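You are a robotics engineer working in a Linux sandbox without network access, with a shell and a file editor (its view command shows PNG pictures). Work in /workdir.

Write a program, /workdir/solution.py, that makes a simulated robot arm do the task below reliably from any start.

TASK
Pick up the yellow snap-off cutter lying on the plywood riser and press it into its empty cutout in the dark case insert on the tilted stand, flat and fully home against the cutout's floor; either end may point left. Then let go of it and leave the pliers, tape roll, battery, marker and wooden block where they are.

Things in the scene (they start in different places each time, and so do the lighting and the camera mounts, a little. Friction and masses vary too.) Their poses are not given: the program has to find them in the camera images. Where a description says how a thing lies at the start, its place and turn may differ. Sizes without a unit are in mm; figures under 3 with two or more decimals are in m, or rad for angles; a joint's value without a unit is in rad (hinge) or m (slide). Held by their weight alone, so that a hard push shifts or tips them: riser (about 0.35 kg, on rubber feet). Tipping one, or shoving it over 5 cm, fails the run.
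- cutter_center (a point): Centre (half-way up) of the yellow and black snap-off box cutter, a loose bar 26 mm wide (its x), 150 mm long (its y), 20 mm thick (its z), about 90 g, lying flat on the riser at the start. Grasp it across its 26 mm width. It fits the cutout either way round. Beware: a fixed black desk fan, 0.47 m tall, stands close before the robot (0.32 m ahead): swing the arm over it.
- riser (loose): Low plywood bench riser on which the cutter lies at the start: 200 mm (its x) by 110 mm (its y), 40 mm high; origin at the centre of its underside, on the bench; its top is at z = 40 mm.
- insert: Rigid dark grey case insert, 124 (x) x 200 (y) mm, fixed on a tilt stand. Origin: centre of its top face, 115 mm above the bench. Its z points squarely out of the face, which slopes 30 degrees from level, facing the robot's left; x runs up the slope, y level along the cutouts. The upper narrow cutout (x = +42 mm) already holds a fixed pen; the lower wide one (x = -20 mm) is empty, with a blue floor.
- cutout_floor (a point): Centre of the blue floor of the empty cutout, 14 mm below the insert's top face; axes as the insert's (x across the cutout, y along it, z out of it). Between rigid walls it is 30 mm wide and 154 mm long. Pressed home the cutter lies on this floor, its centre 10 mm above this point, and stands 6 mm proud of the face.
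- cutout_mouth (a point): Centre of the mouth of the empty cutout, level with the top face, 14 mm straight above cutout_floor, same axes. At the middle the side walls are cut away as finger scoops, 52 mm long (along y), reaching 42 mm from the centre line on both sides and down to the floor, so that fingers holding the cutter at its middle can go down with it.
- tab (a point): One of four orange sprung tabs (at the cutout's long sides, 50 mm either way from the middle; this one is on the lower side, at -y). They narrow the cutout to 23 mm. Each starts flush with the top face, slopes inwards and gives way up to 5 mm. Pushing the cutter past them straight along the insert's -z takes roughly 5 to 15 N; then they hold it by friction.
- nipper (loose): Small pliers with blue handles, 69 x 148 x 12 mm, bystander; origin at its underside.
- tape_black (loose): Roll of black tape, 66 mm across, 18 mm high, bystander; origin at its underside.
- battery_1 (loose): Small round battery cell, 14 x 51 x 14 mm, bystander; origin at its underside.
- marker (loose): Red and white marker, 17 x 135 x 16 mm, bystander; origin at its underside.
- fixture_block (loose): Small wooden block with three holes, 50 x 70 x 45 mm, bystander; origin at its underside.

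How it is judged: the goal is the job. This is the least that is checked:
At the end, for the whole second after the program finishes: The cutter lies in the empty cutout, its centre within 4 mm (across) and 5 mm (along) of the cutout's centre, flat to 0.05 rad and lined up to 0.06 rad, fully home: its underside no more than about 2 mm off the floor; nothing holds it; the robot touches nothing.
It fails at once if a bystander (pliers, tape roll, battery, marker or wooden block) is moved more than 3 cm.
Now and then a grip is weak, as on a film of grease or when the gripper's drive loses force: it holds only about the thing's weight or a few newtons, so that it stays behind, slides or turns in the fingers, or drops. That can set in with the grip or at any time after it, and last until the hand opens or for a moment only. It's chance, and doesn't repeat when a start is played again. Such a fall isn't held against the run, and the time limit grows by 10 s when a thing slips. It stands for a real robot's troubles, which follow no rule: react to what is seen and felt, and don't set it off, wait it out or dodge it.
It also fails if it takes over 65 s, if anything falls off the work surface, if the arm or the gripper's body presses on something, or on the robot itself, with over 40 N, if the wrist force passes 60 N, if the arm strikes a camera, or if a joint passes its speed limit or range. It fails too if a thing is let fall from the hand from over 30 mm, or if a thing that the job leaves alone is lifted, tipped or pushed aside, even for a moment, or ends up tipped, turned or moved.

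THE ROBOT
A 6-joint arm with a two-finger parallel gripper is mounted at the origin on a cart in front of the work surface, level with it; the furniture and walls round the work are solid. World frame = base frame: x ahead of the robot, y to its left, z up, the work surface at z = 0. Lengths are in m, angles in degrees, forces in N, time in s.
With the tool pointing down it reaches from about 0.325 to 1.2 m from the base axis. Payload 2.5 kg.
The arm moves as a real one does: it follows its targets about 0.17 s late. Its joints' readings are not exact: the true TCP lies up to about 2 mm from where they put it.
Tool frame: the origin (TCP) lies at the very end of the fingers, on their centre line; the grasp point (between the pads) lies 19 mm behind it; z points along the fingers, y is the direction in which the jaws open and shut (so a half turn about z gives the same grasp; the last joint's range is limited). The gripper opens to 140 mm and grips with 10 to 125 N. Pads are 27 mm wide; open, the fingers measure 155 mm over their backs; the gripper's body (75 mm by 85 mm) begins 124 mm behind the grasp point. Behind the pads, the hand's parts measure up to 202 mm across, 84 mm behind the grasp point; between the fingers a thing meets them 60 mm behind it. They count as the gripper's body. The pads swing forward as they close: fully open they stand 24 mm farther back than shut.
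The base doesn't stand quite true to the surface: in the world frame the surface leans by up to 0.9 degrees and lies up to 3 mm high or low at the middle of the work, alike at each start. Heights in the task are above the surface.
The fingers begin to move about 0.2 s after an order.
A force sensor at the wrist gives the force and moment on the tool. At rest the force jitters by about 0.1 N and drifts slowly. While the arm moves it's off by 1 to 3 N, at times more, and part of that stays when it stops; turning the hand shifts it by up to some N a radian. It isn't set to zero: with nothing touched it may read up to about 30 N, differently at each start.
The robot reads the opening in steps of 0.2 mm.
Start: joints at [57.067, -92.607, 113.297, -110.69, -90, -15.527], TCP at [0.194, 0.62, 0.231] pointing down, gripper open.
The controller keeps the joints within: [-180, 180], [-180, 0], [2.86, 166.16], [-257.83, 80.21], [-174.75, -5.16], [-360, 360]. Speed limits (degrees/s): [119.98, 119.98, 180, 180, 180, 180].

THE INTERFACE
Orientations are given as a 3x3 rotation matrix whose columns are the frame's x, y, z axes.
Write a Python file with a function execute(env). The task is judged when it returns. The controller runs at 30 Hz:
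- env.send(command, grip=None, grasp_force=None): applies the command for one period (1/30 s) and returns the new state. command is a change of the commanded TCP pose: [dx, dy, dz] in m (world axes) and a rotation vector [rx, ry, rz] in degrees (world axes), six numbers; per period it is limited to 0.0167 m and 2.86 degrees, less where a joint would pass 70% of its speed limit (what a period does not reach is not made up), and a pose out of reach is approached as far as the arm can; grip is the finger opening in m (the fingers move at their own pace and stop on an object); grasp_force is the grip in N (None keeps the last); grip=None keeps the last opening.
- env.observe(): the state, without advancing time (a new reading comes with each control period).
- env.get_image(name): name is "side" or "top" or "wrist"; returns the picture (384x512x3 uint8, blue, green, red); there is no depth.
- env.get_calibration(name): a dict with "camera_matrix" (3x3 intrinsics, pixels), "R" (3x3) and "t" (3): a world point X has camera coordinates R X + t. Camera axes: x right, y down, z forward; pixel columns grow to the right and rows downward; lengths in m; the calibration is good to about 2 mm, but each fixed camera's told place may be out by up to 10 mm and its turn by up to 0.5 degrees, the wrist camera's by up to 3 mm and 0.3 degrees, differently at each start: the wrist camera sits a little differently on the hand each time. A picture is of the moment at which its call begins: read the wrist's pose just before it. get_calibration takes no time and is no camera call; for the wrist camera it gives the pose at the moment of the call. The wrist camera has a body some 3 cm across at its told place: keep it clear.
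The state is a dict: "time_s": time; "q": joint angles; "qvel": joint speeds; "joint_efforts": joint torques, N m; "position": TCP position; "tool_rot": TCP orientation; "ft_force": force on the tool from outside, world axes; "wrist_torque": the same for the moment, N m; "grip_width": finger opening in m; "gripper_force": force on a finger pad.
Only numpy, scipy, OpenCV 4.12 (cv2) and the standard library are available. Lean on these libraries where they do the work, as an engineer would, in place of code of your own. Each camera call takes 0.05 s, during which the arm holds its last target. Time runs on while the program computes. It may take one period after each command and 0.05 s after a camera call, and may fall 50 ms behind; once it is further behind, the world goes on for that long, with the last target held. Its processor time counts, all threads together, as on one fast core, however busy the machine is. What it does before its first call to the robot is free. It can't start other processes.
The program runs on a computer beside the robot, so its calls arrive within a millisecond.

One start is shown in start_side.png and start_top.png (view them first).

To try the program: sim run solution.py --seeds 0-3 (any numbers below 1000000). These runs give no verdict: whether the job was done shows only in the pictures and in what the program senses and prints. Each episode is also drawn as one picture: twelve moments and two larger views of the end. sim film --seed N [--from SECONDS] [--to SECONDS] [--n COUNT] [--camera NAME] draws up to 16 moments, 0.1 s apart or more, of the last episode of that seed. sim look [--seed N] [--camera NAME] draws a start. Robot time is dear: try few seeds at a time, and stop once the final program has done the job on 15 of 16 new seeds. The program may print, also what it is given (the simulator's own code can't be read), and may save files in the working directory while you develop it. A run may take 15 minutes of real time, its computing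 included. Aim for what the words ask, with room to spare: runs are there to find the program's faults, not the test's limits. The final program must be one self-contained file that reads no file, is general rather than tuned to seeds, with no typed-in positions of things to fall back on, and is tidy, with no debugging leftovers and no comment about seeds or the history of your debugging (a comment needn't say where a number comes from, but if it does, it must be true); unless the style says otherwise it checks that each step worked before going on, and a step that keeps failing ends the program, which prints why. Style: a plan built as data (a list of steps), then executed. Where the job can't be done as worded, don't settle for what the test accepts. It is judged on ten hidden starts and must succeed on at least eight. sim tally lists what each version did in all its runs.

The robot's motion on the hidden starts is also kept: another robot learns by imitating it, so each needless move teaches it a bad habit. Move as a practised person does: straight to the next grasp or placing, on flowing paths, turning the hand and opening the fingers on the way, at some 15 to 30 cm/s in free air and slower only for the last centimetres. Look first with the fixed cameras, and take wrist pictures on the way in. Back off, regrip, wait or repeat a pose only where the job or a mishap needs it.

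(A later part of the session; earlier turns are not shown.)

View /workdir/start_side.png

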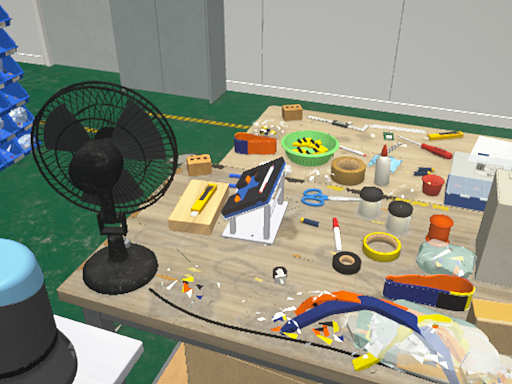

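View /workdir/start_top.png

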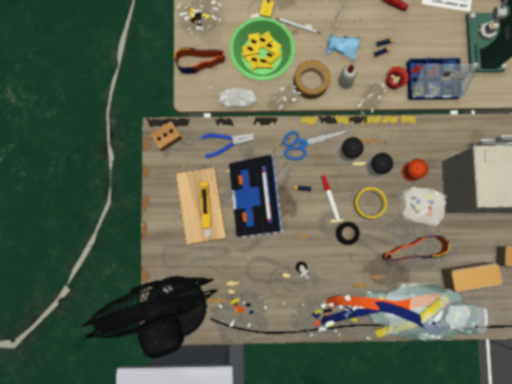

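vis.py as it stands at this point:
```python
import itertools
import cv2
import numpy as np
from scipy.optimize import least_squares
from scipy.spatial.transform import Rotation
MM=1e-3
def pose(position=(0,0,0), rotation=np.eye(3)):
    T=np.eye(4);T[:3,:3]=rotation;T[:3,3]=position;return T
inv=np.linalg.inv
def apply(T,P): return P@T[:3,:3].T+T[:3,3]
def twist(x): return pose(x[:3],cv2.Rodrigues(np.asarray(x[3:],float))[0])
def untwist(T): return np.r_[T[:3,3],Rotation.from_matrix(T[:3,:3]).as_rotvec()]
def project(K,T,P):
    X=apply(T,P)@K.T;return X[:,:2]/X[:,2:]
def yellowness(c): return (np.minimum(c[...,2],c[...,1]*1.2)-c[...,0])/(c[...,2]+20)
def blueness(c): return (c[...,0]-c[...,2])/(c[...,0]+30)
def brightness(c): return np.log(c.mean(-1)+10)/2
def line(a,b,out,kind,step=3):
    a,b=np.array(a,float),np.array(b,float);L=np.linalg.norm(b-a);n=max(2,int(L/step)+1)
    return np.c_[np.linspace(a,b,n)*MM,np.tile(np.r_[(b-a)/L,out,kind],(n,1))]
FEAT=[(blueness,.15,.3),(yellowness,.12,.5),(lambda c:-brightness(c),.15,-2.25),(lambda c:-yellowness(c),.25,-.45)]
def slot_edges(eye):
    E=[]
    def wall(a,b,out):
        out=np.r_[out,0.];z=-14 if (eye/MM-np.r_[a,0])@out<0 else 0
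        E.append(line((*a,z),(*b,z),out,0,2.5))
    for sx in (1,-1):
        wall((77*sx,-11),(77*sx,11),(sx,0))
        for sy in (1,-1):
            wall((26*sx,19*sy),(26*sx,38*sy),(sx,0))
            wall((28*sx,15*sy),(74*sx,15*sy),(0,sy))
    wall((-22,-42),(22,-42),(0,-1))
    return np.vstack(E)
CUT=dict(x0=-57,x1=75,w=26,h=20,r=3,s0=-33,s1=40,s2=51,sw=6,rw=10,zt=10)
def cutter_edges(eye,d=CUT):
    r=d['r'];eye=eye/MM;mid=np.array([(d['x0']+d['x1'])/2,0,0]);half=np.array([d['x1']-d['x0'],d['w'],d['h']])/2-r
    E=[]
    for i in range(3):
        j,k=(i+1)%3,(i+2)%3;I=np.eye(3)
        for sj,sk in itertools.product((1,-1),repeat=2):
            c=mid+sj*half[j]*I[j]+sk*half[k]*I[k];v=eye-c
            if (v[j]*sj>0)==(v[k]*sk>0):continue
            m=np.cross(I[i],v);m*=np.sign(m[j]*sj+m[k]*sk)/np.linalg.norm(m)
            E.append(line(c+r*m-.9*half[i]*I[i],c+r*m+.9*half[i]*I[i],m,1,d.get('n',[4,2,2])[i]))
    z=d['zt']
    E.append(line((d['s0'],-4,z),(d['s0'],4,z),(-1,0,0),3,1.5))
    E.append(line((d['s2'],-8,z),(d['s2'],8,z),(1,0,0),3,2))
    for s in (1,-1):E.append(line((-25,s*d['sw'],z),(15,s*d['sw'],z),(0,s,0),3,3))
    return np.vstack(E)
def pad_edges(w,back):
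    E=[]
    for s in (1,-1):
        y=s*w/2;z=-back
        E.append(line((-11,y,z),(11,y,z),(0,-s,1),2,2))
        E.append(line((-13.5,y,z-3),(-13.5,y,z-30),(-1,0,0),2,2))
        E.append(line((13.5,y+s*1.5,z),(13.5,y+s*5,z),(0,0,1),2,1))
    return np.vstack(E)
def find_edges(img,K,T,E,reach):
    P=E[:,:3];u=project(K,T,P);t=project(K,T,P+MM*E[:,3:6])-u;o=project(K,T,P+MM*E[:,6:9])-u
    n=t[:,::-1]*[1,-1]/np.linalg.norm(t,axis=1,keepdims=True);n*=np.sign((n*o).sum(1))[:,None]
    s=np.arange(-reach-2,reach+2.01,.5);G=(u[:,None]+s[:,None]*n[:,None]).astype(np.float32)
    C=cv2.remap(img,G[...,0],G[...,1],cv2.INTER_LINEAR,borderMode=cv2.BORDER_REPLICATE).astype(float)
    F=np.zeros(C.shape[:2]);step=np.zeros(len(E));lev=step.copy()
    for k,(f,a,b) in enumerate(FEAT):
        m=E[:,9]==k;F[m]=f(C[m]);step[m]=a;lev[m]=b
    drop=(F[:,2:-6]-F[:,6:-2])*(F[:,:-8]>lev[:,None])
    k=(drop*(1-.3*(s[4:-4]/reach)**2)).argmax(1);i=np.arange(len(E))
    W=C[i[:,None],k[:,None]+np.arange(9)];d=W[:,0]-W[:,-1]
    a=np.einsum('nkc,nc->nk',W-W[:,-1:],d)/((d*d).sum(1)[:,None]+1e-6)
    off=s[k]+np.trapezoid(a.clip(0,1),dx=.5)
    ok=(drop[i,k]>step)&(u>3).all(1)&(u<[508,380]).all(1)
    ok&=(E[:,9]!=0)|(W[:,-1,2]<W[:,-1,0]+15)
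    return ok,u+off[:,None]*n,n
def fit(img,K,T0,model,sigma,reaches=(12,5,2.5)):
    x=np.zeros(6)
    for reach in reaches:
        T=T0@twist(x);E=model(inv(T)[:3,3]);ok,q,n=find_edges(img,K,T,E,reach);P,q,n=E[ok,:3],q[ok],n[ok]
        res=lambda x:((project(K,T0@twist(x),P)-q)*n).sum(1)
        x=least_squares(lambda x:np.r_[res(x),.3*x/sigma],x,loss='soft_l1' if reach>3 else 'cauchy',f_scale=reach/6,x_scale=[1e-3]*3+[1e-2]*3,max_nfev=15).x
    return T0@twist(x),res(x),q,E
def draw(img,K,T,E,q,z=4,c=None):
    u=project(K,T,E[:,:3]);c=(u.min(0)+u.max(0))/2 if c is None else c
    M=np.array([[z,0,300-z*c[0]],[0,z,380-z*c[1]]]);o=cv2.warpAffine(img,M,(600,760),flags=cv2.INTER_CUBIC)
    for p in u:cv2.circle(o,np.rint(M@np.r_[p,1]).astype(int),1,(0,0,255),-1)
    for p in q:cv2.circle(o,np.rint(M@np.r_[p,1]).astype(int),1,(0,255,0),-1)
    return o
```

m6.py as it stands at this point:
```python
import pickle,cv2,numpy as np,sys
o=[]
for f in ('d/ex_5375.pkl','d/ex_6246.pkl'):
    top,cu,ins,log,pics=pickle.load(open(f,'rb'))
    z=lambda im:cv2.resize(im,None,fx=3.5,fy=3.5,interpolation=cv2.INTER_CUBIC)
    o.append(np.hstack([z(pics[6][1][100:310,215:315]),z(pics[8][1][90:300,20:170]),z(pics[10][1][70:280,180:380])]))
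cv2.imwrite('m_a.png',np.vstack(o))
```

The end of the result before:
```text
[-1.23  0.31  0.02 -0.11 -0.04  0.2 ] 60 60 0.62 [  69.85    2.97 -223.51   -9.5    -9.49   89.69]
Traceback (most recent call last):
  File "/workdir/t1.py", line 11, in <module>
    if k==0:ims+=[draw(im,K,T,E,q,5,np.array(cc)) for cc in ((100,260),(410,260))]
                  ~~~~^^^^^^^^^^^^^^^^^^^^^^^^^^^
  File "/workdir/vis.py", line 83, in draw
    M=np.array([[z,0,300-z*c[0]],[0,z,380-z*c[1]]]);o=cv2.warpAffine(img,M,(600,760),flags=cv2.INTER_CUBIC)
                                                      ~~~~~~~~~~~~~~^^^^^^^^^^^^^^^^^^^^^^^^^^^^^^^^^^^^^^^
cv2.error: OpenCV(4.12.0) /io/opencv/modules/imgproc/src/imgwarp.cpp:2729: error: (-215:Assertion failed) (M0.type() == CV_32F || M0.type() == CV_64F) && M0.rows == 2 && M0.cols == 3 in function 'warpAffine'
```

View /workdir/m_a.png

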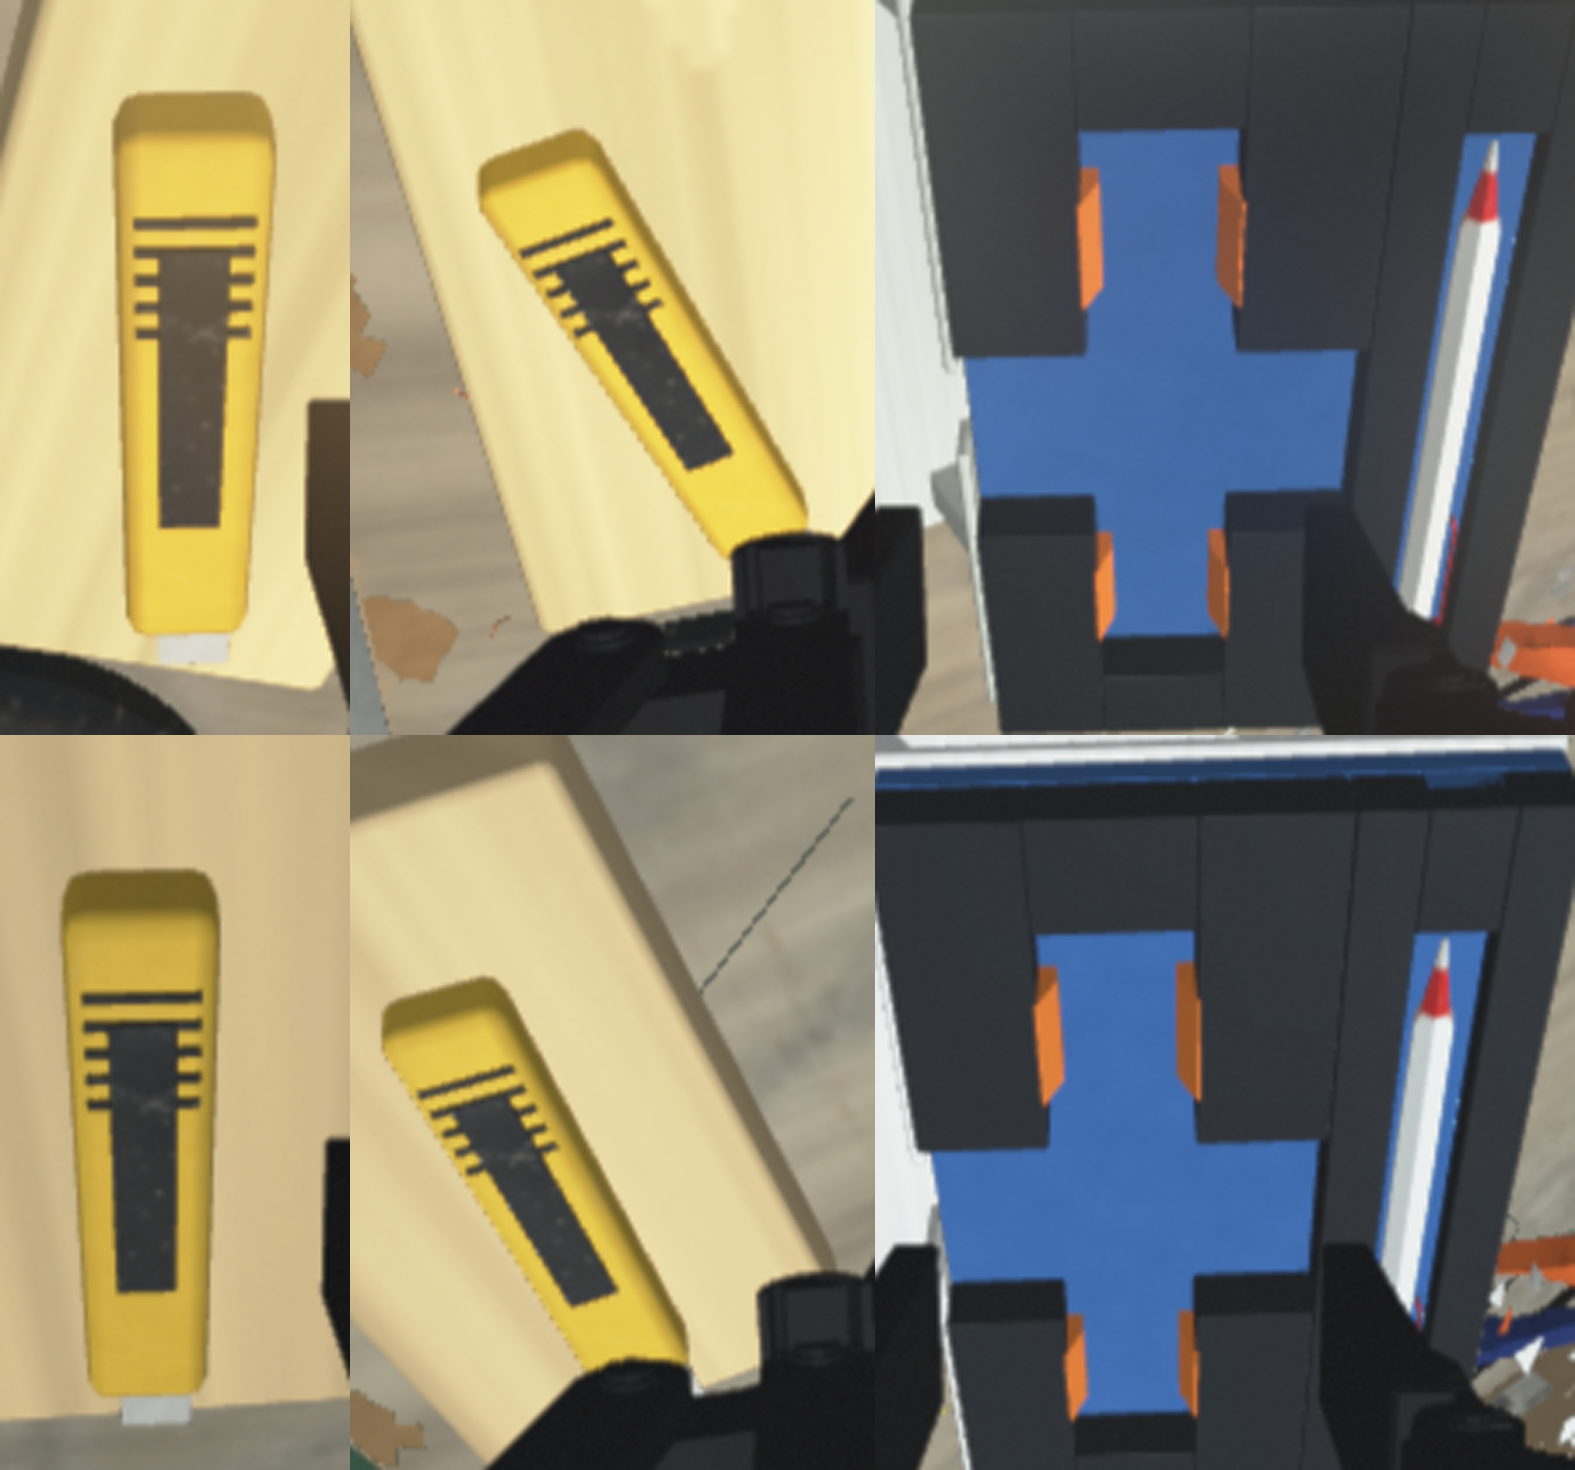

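```bash
cd /workdir; sed -i 's/380-z\*c\[1\]\]\])/380-z*c[1]]],float)/' vis.py; python3 t1.py
```

View /workdir/m_a.png

```text
[-1.23  0.31  0.02 -0.11 -0.04  0.2 ] 60 60 0.62 [  69.85    2.97 -223.51   -9.5    -9.49   89.69]
[-0.4  -2.41 -0.77  0.08 -0.06 -0.  ] 60 60 0.68 [  69.84    2.95 -223.49   -9.5    -9.49   89.69]
[-0.76  0.31 -1.3   0.08 -0.04 -0.08] 60 60 0.66 [  69.86    2.94 -223.5    -9.5    -9.48   89.69]
[ 0.86 -0.39 -1.71  0.03 -0.11  0.  ] 60 60 0.5 [  69.84    2.97 -223.48   -9.5    -9.49   89.69]
[ 3.05  0.46  0.73 -0.12 -0.11  0.14] 60 60 0.58 [  69.85    2.97 -223.47   -9.5    -9.49   89.69]
[ 0.59  0.45 -2.66  0.07 -0.07 -0.04] 60 60 0.65 [  69.85    2.93 -223.47   -9.5    -9.49   89.69]
[ 1.5  -0.32  1.84  0.09 -0.12 -0.08] 60 60 0.72 [  69.85    2.96 -223.5    -9.5    -9.48   89.69]
[ 0.56 -1.02 -1.26  0.03 -0.09 -0.04] 60 60 0.57 [  69.84    2.94 -223.48   -9.5    -9.49   89.69]
pad [-0.16 -2.87  1.19 -0.05  0.   -1.17] 0.6502486822262376
i80 [ 598.7  -178.59  104.29] [  5.68 -28.74   0.38] 79 144 0.16 0.027010202407836914
i140 [ 598.72 -178.29  104.16] [  5.61 -28.72   0.38] 83 144 0.14 0.016509294509887695
mv [ 598.82 -178.06  104.58] [  5.68 -29.04   0.32] 85 144 0.12 0.011819839477539062
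mv [ 603.02 -170.93  110.06] [  6.24 -28.3   -0.9 ] 33 144 0.08 0.013860464096069336
mv [528.8    5.16  44.51] [22.26  1.51 -1.5 ] 108 135 0.09 0.018962621688842773
c160 [533.66   8.37  51.61] [22.36  2.13 -3.44] 111 135 0.09 0.016323089599609375
mv [533.19   8.14  51.12] [22.39  2.46 -3.35] 112 135 0.12 0.017539262771606445
c90 [532.98   7.82  51.11] [22.37  2.43 -3.12] 114 135 0.12 0.01743149757385254
c45 [532.74   7.56  50.98] [22.37  2.47 -2.85] 116 135 0.14 0.01607346534729004
mv [532.9    7.85  51.02] [22.12  1.66 -3.07] 116 135 0.14 0.022127628326416016
mv [523.9    8.83  38.29] [21.99  1.21 -1.6 ] 125 135 0.16 0.019452810287475586
pad [-1.37  0.32 -3.52  0.07 -1.23 -0.09] 0.30487419814813116
i80 [ 597.93 -262.83  104.99] [-15.56 -28.73   0.8 ] 77 144 0.21 0.026038646697998047
i140 [ 597.51 -262.56  104.25] [-15.6  -28.7    0.97] 78 144 0.2 0.014278173446655273
mv [ 598.16 -262.74  104.37] [-15.56 -29.05   0.81] 85 144 0.15 0.013324975967407227
mv [ 598.45 -262.8   104.56] [-16.3  -27.69  -0.47] 13 144 0.1 0.012412786483764648
mv [602.59 -22.86  44.75] [-8.51  2.22 -1.11] 122 135 0.09 0.01982426643371582
c160 [607.52 -22.27  51.35] [-8.53  4.   -2.74] 122 135 0.14 0.023451805114746094
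mv [607.77 -22.45  51.84] [-8.54  4.04 -2.81] 121 135 0.15 0.01999068260192871
c90 [608.14 -22.86  52.47] [-8.53  4.07 -2.85] 117 135 0.13 0.021877765655517578
c45 [608.2  -23.15  52.85] [-8.52  4.3  -2.8 ] 117 135 0.16 0.019707918167114258
mv [604.59 -22.44  49.01] [-8.54  0.36 -1.63] 122 135 0.13 0.027314186096191406
mv [596.85 -14.74  35.93] [-9.12  1.42 -1.96] 128 135 0.2 0.022563934326171875
```

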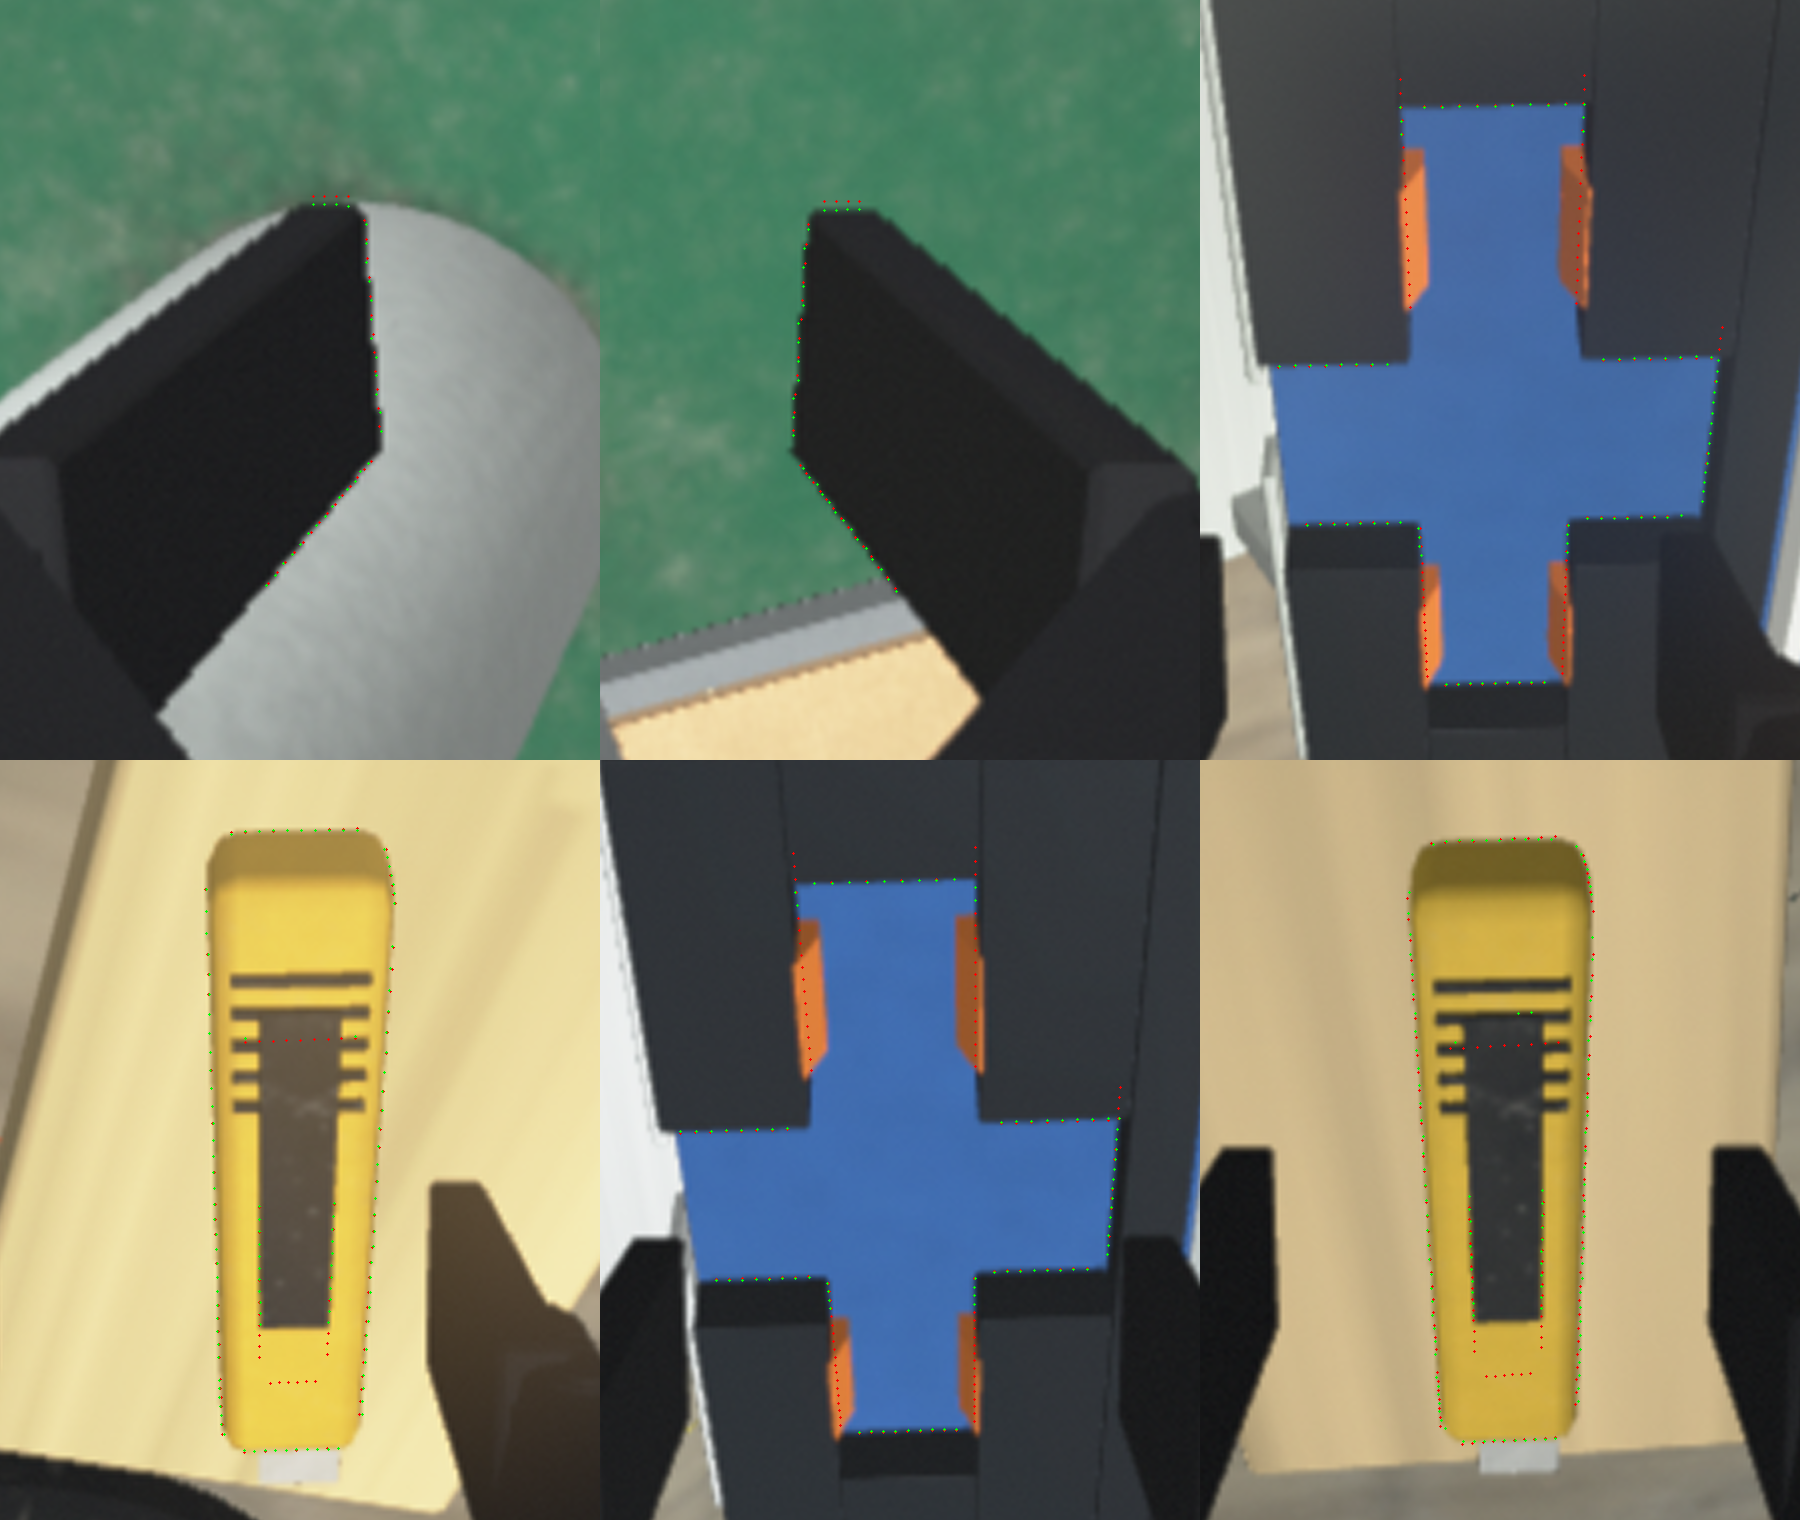

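```bash
cd /workdir; cat > t2.py <<'E'
from vis import *
import vis,pickle,time
np.set_printoptions(precision=2,suppress=True,linewidth=150)
S=np.array([1e3]*3+[57.3]*3)
FEAT.append((lambda c:-yellowness(c),.1,-.12))
def lines(eye,d):
    r=d['r'];eye=eye/MM;mid=np.array([(d['x0']+d['x1'])/2,0,0]);half=np.array([d['x1']-d['x0'],d['w'],d['h']])/2-r
    E=[];L=lambda a,b,o,k,n:np.c_[np.linspace(a,b,n)*MM,np.tile(np.r_[np.subtract(b,a)/np.linalg.norm(np.subtract(b,a)),o,k],(n,1))]
    for i in range(3):
        j,k=(i+1)%3,(i+2)%3;I=np.eye(3)
        for sj,sk in itertools.product((1,-1),repeat=2):
            c=mid+sj*half[j]*I[j]+sk*half[k]*I[k];v=eye-c
            v0=eye-(np.array([9,0,0])+sj*[63,10,7][j]*I[j]+sk*[63,10,7][k]*I[k])
            if (v0[j]*sj>0)==(v0[k]*sk>0):continue
            m=np.cross(I[i],v);m*=np.sign(m[j]*sj+m[k]*sk)/np.linalg.norm(m)
            E.append(L(c+r*m-.85*half[i]*I[i],c+r*m+.85*half[i]*I[i],m,1,[25,10,5][i]))
    z=d['zt']
    E.append(L((d['s0'],-4,z),(d['s0'],4,z),(-1,0,0),3,8))
    E.append(L((d['s2'],-8,z),(d['s2'],8,z),(1,0,0),3,8))
    for s in (1,-1):E.append(L((-15,s*d['sw'],z),(20,s*d['sw'],z),(0,s,0),3,12))
    E.append(L((d['bx'],-4,d['bz']),(d['bx'],4,d['bz']),(-1,0,0),4,6))
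    for s in (1,-1):E.append(L((-72,s*d['bw'],d['bz']),(-69,s*d['bw'],d['bz']),(0,s,0),4,3))
    return np.vstack(E)
d=dict(x0=-57,x1=75,w=26,h=20,r=3,s0=-21,s2=62,sw=6,zt=10,bx=-75,bz=0,bw=8)
free=['x0','w','h','r','s0','s2','sw','zt','bx','bz','bw']
V=[];W=[];Wi=[];M0=[]
for e,(f,st) in enumerate((('d/ex_5375.pkl',1),('d/ex_6246.pkl',2))):
    dd=pickle.load(open(f'd/start{st}.pkl','rb'));im,c=dd['wrist'];s=dd['s'];K=c['camera_matrix']
    T0=pose(c['t'],c['R'])@pose(s['position'],s['tool_rot'])
    T,r,q,E=fit(im,K,T0,lambda e:pad_edges(s['grip_width']*1e3,24),np.array([.003]*3+[.0003]*3));M0.append(untwist(inv(T0)@T))
    top,cu,ins,log,pics=pickle.load(open(f,'rb'))
    w=pose(np.r_[cu[0],.05],Rotation.from_euler('Z',cu[1]).as_matrix())@pose((-.009,0,0))
    for tag,im,c,s in pics[2:5]:
        C=pose(c['t'],c['R']);T,r,q,E=fit(im,K,C@w,lambda y:lines(y,d),np.array([.01,.01,.001,.001,.001,.05]),(20,10,5,2.5));w=inv(C)@T
    W.append(w)
    wi=pose(np.r_[ins[0],.105],Rotation.from_euler('ZX',[ins[1],-np.pi/6]).as_matrix())
    C=pose(pics[-1][2]['t'],pics[-1][2]['R']);Wi.append(inv(C)@fit(pics[-1][1],K,C@wi,slot_edges,np.array([.01]*3+[.05]*3),(25,12,5,2.5))[0])
    for i,(tag,im,c,s) in enumerate(pics):
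        H=pose(s['position'],s['tool_rot']);CT=pose(c['t'],c['R'])@H
        if 1<=i<=8:V.append((e,0,im,CT,H))
        if i>=8:V.append((e,1,im,CT,H))
x=np.r_[[d[k]*MM for k in free],np.zeros(24),M0[0],M0[1]];n=len(free)
def setup(x):
    dd=dict(d);dd.update(zip(free,x[:n]/MM));o=[]
    for e,k,im,CT,H in V:
        T=CT@twist(x[n+24+6*e:][:6])@inv(H)@(Wi if k else W)[e]@twist(x[n+12*k+6*e:][:6])
        o.append((T,slot_edges(inv(T)[:3,3]) if k else lines(inv(T)[:3,3],dd)))
    return o
for reach in (6,4,3,2):
    obs=[find_edges(v[2],K,T,E,reach) for v,(T,E) in zip(V,setup(x))]
    def res(x):
        return np.concatenate([((project(K,T,E[:,:3])-q)*nn).sum(1)[ok] for (T,E),(ok,q,nn) in zip(setup(x),obs)]+[(x[n+24+6*e:][:6]-M0[e])*.3/np.array([.0007]*3+[.002]*3) for e in (0,1)])
    R=least_squares(res,x,loss='soft_l1',f_scale=.3,x_scale=1e-3,max_nfev=12);x=R.x
    print(dict(zip(free,(x[:n]/MM).round(2).tolist())),np.median(abs(R.fun)))
print((np.sqrt(np.diag(inv(R.jac.T@R.jac)))*.25/MM)[:n])
for e in (0,1):
    print('mount',M0[e]*S,x[n+24+6*e:][:6]*S)
    for k in (0,1):
        w=(Wi if k else W)[e]@twist(x[n+12*k+6*e:][:6]);print(w[:3,3]*1e3,Rotation.from_matrix(w[:3,:3]).as_euler('ZXY',degrees=True),w[:3,2]*57.3)
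o=setup(x);ims=[draw(V[i][2],K,*o[i],obs[i][1][obs[i][0]]) for i in (1,5,7,12,16,18)]
cv2.imwrite('m_a.png',np.vstack([np.hstack(ims[:3]),np.hstack(ims[3:6])]))
E
time python3 t2.py
```

View /workdir/m_a.png

```text
{'x0': -57.1, 'w': 26.0, 'h': 19.67, 'r': 4.89, 's0': -18.09, 's2': 61.53, 'sw': 5.93, 'zt': 8.31, 'bx': -76.4, 'bz': 2.29, 'bw': 8.31} 0.3174526914827819
{'x0': -57.14, 'w': 26.03, 'h': 19.74, 'r': 4.91, 's0': -18.15, 's2': 61.65, 'sw': 5.93, 'zt': 8.36, 'bx': -76.5, 'bz': 2.47, 'bw': 8.31} 0.2967131140842475
{'x0': -57.14, 'w': 26.03, 'h': 19.74, 'r': 4.91, 's0': -18.15, 's2': 61.65, 'sw': 5.93, 'zt': 8.36, 'bx': -76.5, 'bz': 2.47, 'bw': 8.31} 0.2967941721257921
{'x0': -57.15, 'w': 26.03, 'h': 19.74, 'r': 4.92, 's0': -18.16, 's2': 61.67, 'sw': 5.93, 'zt': 8.36, 'bx': -76.52, 'bz': 2.49, 'bw': 8.31} 0.2914113854961795
[0.29 0.04 0.33 0.24 0.21 0.16 0.02 0.13 1.08 0.81 0.23]
mount [-0.33 -2.37 -0.83  0.   -0.   -0.  ] [ 0.14 -0.72 -1.29  0.04 -0.02 -0.01]
[535.19   7.84  52.83] [22.44  1.63 -3.63] [-2.73 -2.89 57.16]
[ 598.6  -179.22  104.25] [  5.67 -28.74   0.38] [-2.35 27.45 50.24]
mount [-0.72  0.38 -1.33  0.01 -0.   -0.02] [-0.59  0.71 -1.12  0.09  0.02 -0.06]
[608.13 -22.44  51.27] [-8.52  2.8  -1.7 ] [-2.1  -2.51 57.21]
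[ 598.47 -262.54  103.89] [-15.56 -28.73   0.8 ] [ 8.16 26.32 50.24]

real	0m13.610s
user	0m18.919s
sys	0m0.101s
```

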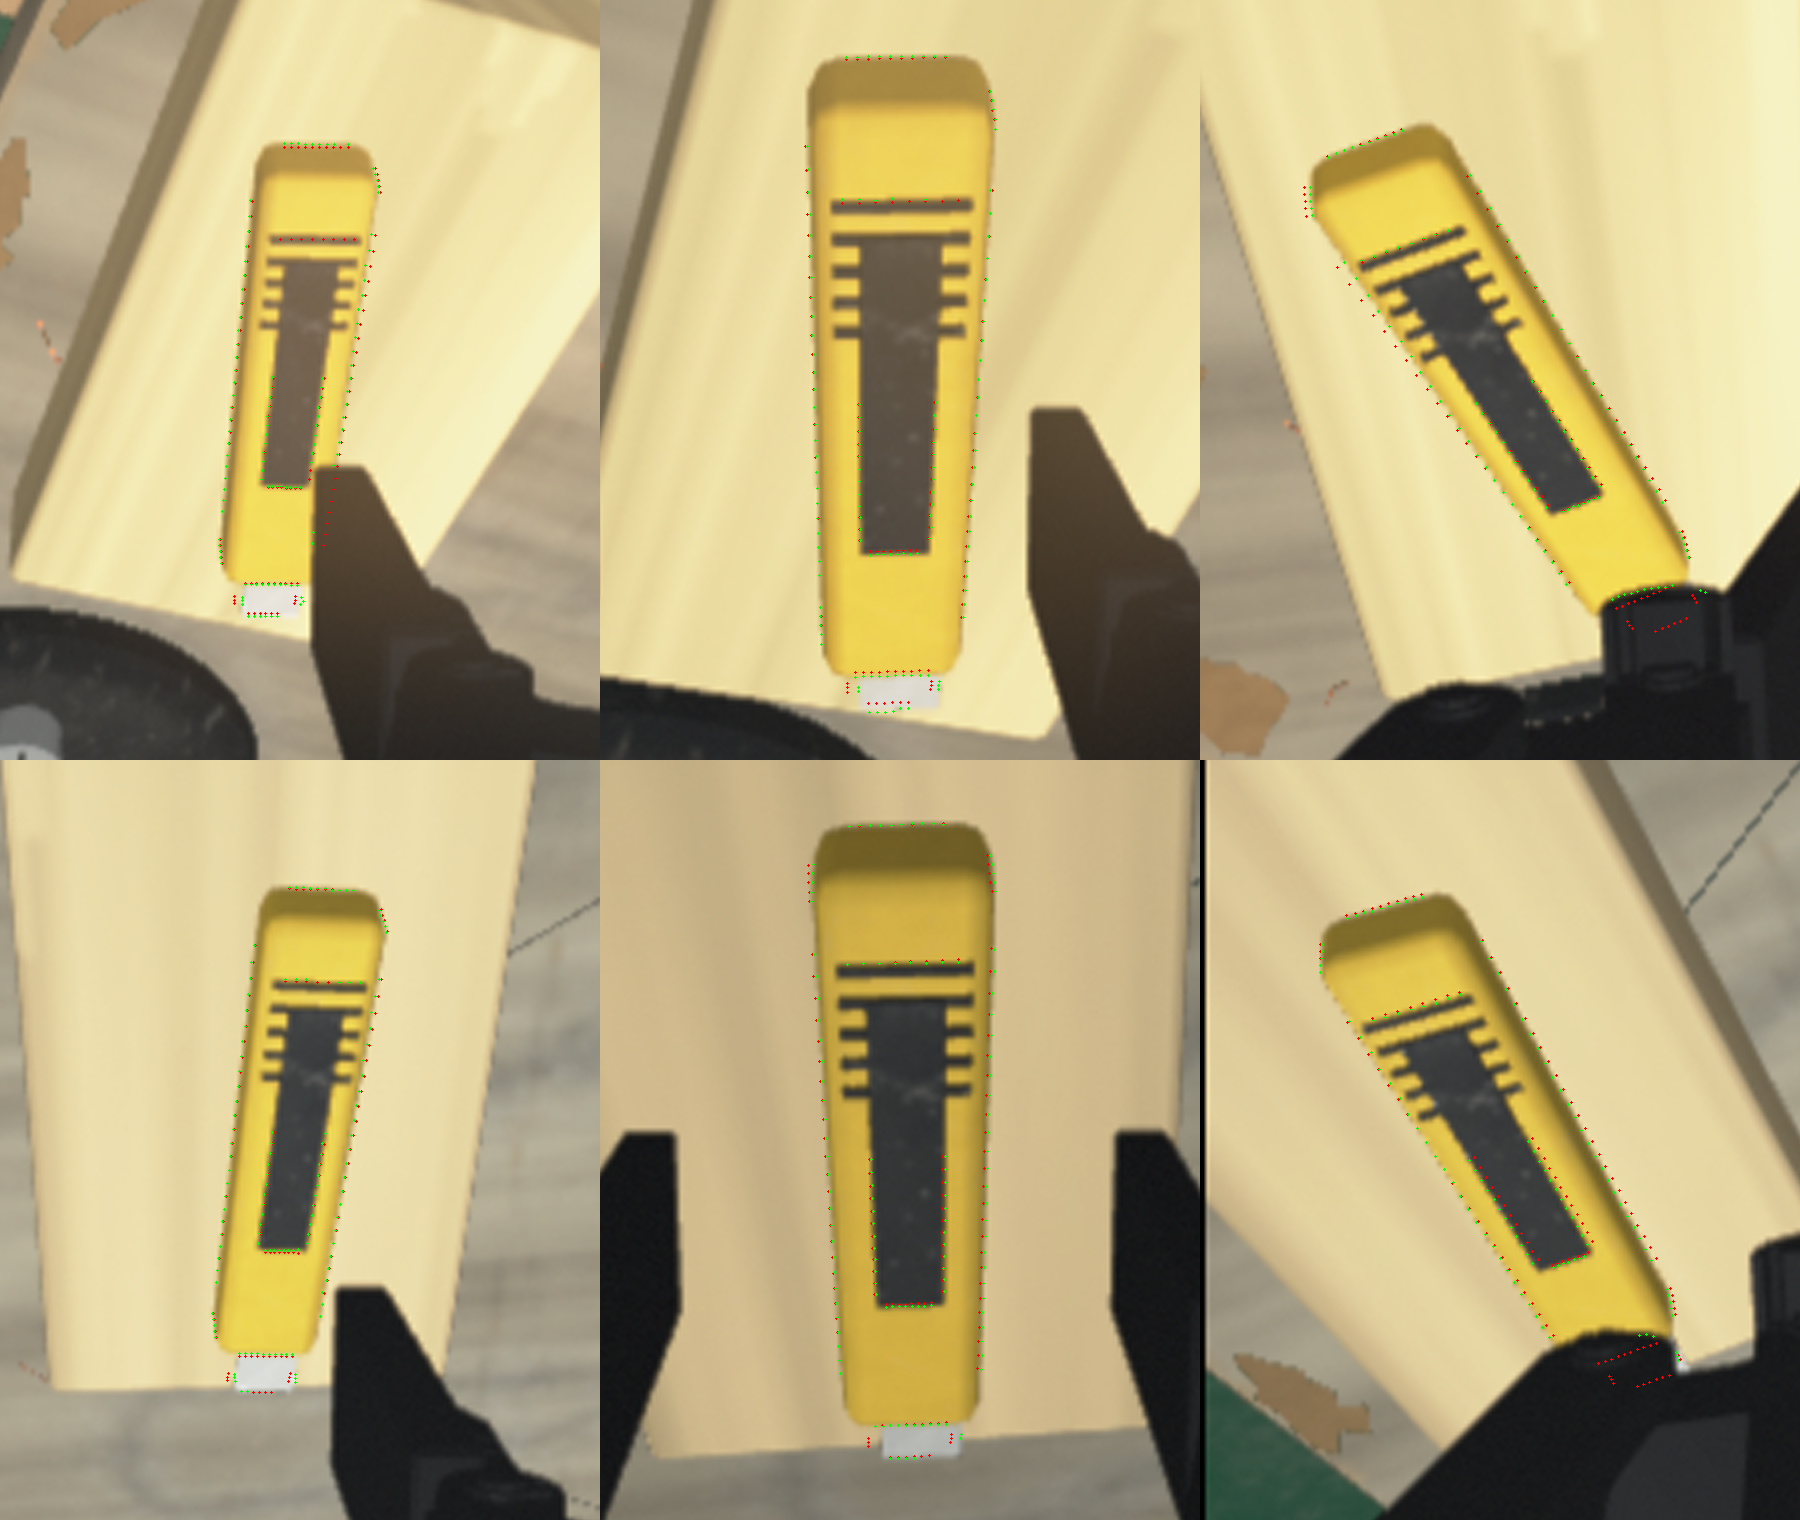

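```bash
cd /workdir; python3 - <<'E'
s=open('t2.py').read()
s=s.replace("R=least_squares(res,x,loss='soft_l1',f_scale=.3,x_scale=1e-3,max_nfev=12);x=R.x","""for it in range(2):
        r=res(x);J=np.array([(res(x+1e-6*e)-r)/1e-6 for e in np.eye(len(x))]).T;w=1/(1+(r/(reach/6))**2);w[-12:]=1
        x=x-np.linalg.solve(J.T@(J*w[:,None]),J.T@(w*r))
    class R:fun=res(x);jac=J""").replace("for reach in (6,4,3,2)","for reach in (6,6,4,4,3,2,2)")
s=s.replace("(-72,s*d['bw'],d['bz']),(-69,s*d['bw'],d['bz'])","(-72,s*d['bw']-1.5,d['bz']),(-69,s*d['bw']-1.5,d['bz'])")
open('t2.py','w').write(s)
E
OMP_NUM_THREADS=1 python3 t2.py
```

View /workdir/m_a.png

```text
{'x0': -55.51, 'w': 26.5, 'h': 19.38, 'r': 6.94, 's0': -16.07, 's2': 60.76, 'sw': 5.91, 'zt': 9.29, 'bx': -74.11, 'bz': 1.36, 'bw': 7.97} 0.12382569114935249
{'x0': -55.93, 'w': 26.54, 'h': 18.47, 'r': 6.59, 's0': -16.07, 's2': 60.71, 'sw': 5.91, 'zt': 9.34, 'bx': -73.97, 'bz': 1.41, 'bw': 7.85} 0.1152467016301312
{'x0': -55.99, 'w': 26.55, 'h': 18.6, 'r': 6.63, 's0': -16.12, 's2': 60.74, 'sw': 5.92, 'zt': 9.33, 'bx': -73.85, 'bz': 1.57, 'bw': 7.83} 0.10945326589058596
{'x0': -56.0, 'w': 26.55, 'h': 18.6, 'r': 6.62, 's0': -16.11, 's2': 60.75, 'sw': 5.92, 'zt': 9.34, 'bx': -73.94, 'bz': 1.5, 'bw': 7.83} 0.1095644074759538
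{'x0': -56.02, 'w': 26.55, 'h': 18.64, 'r': 6.63, 's0': -16.12, 's2': 60.76, 'sw': 5.92, 'zt': 9.35, 'bx': -73.8, 'bz': 1.65, 'bw': 7.83} 0.10588168778801679
{'x0': -56.03, 'w': 26.55, 'h': 18.7, 'r': 6.67, 's0': -16.15, 's2': 60.76, 'sw': 5.92, 'zt': 9.33, 'bx': -73.7, 'bz': 1.72, 'bw': 7.82} 0.10442408143603245
{'x0': -56.04, 'w': 26.55, 'h': 18.71, 'r': 6.67, 's0': -16.16, 's2': 60.76, 'sw': 5.92, 'zt': 9.32, 'bx': -73.49, 'bz': 1.91, 'bw': 7.82} 0.10278446525145063
[0.15 0.02 0.17 0.13 0.11 0.08 0.01 0.08 0.26 0.22 0.03]
mount [-0.33 -2.37 -0.83  0.   -0.   -0.  ] [-0.7  -1.81 -1.23  0.22  0.16 -0.31]
[534.83   6.06  51.88] [22.11  0.72 -0.17] [ 0.11 -0.73 57.3 ]
[ 598.49 -181.09  104.14] [  5.51 -29.27   0.51] [-2.18 27.93 49.98]
mount [-0.72  0.38 -1.33  0.01 -0.   -0.02] [-1.25  0.84 -0.89  0.42  0.1  -0.29]
[608.86 -23.16  52.  ] [-8.63  0.99  0.3 ] [ 0.15 -1.02 57.29]
[ 598.33 -263.24  103.72] [-15.59 -29.41   0.91] [ 8.44 26.85 49.91]
```

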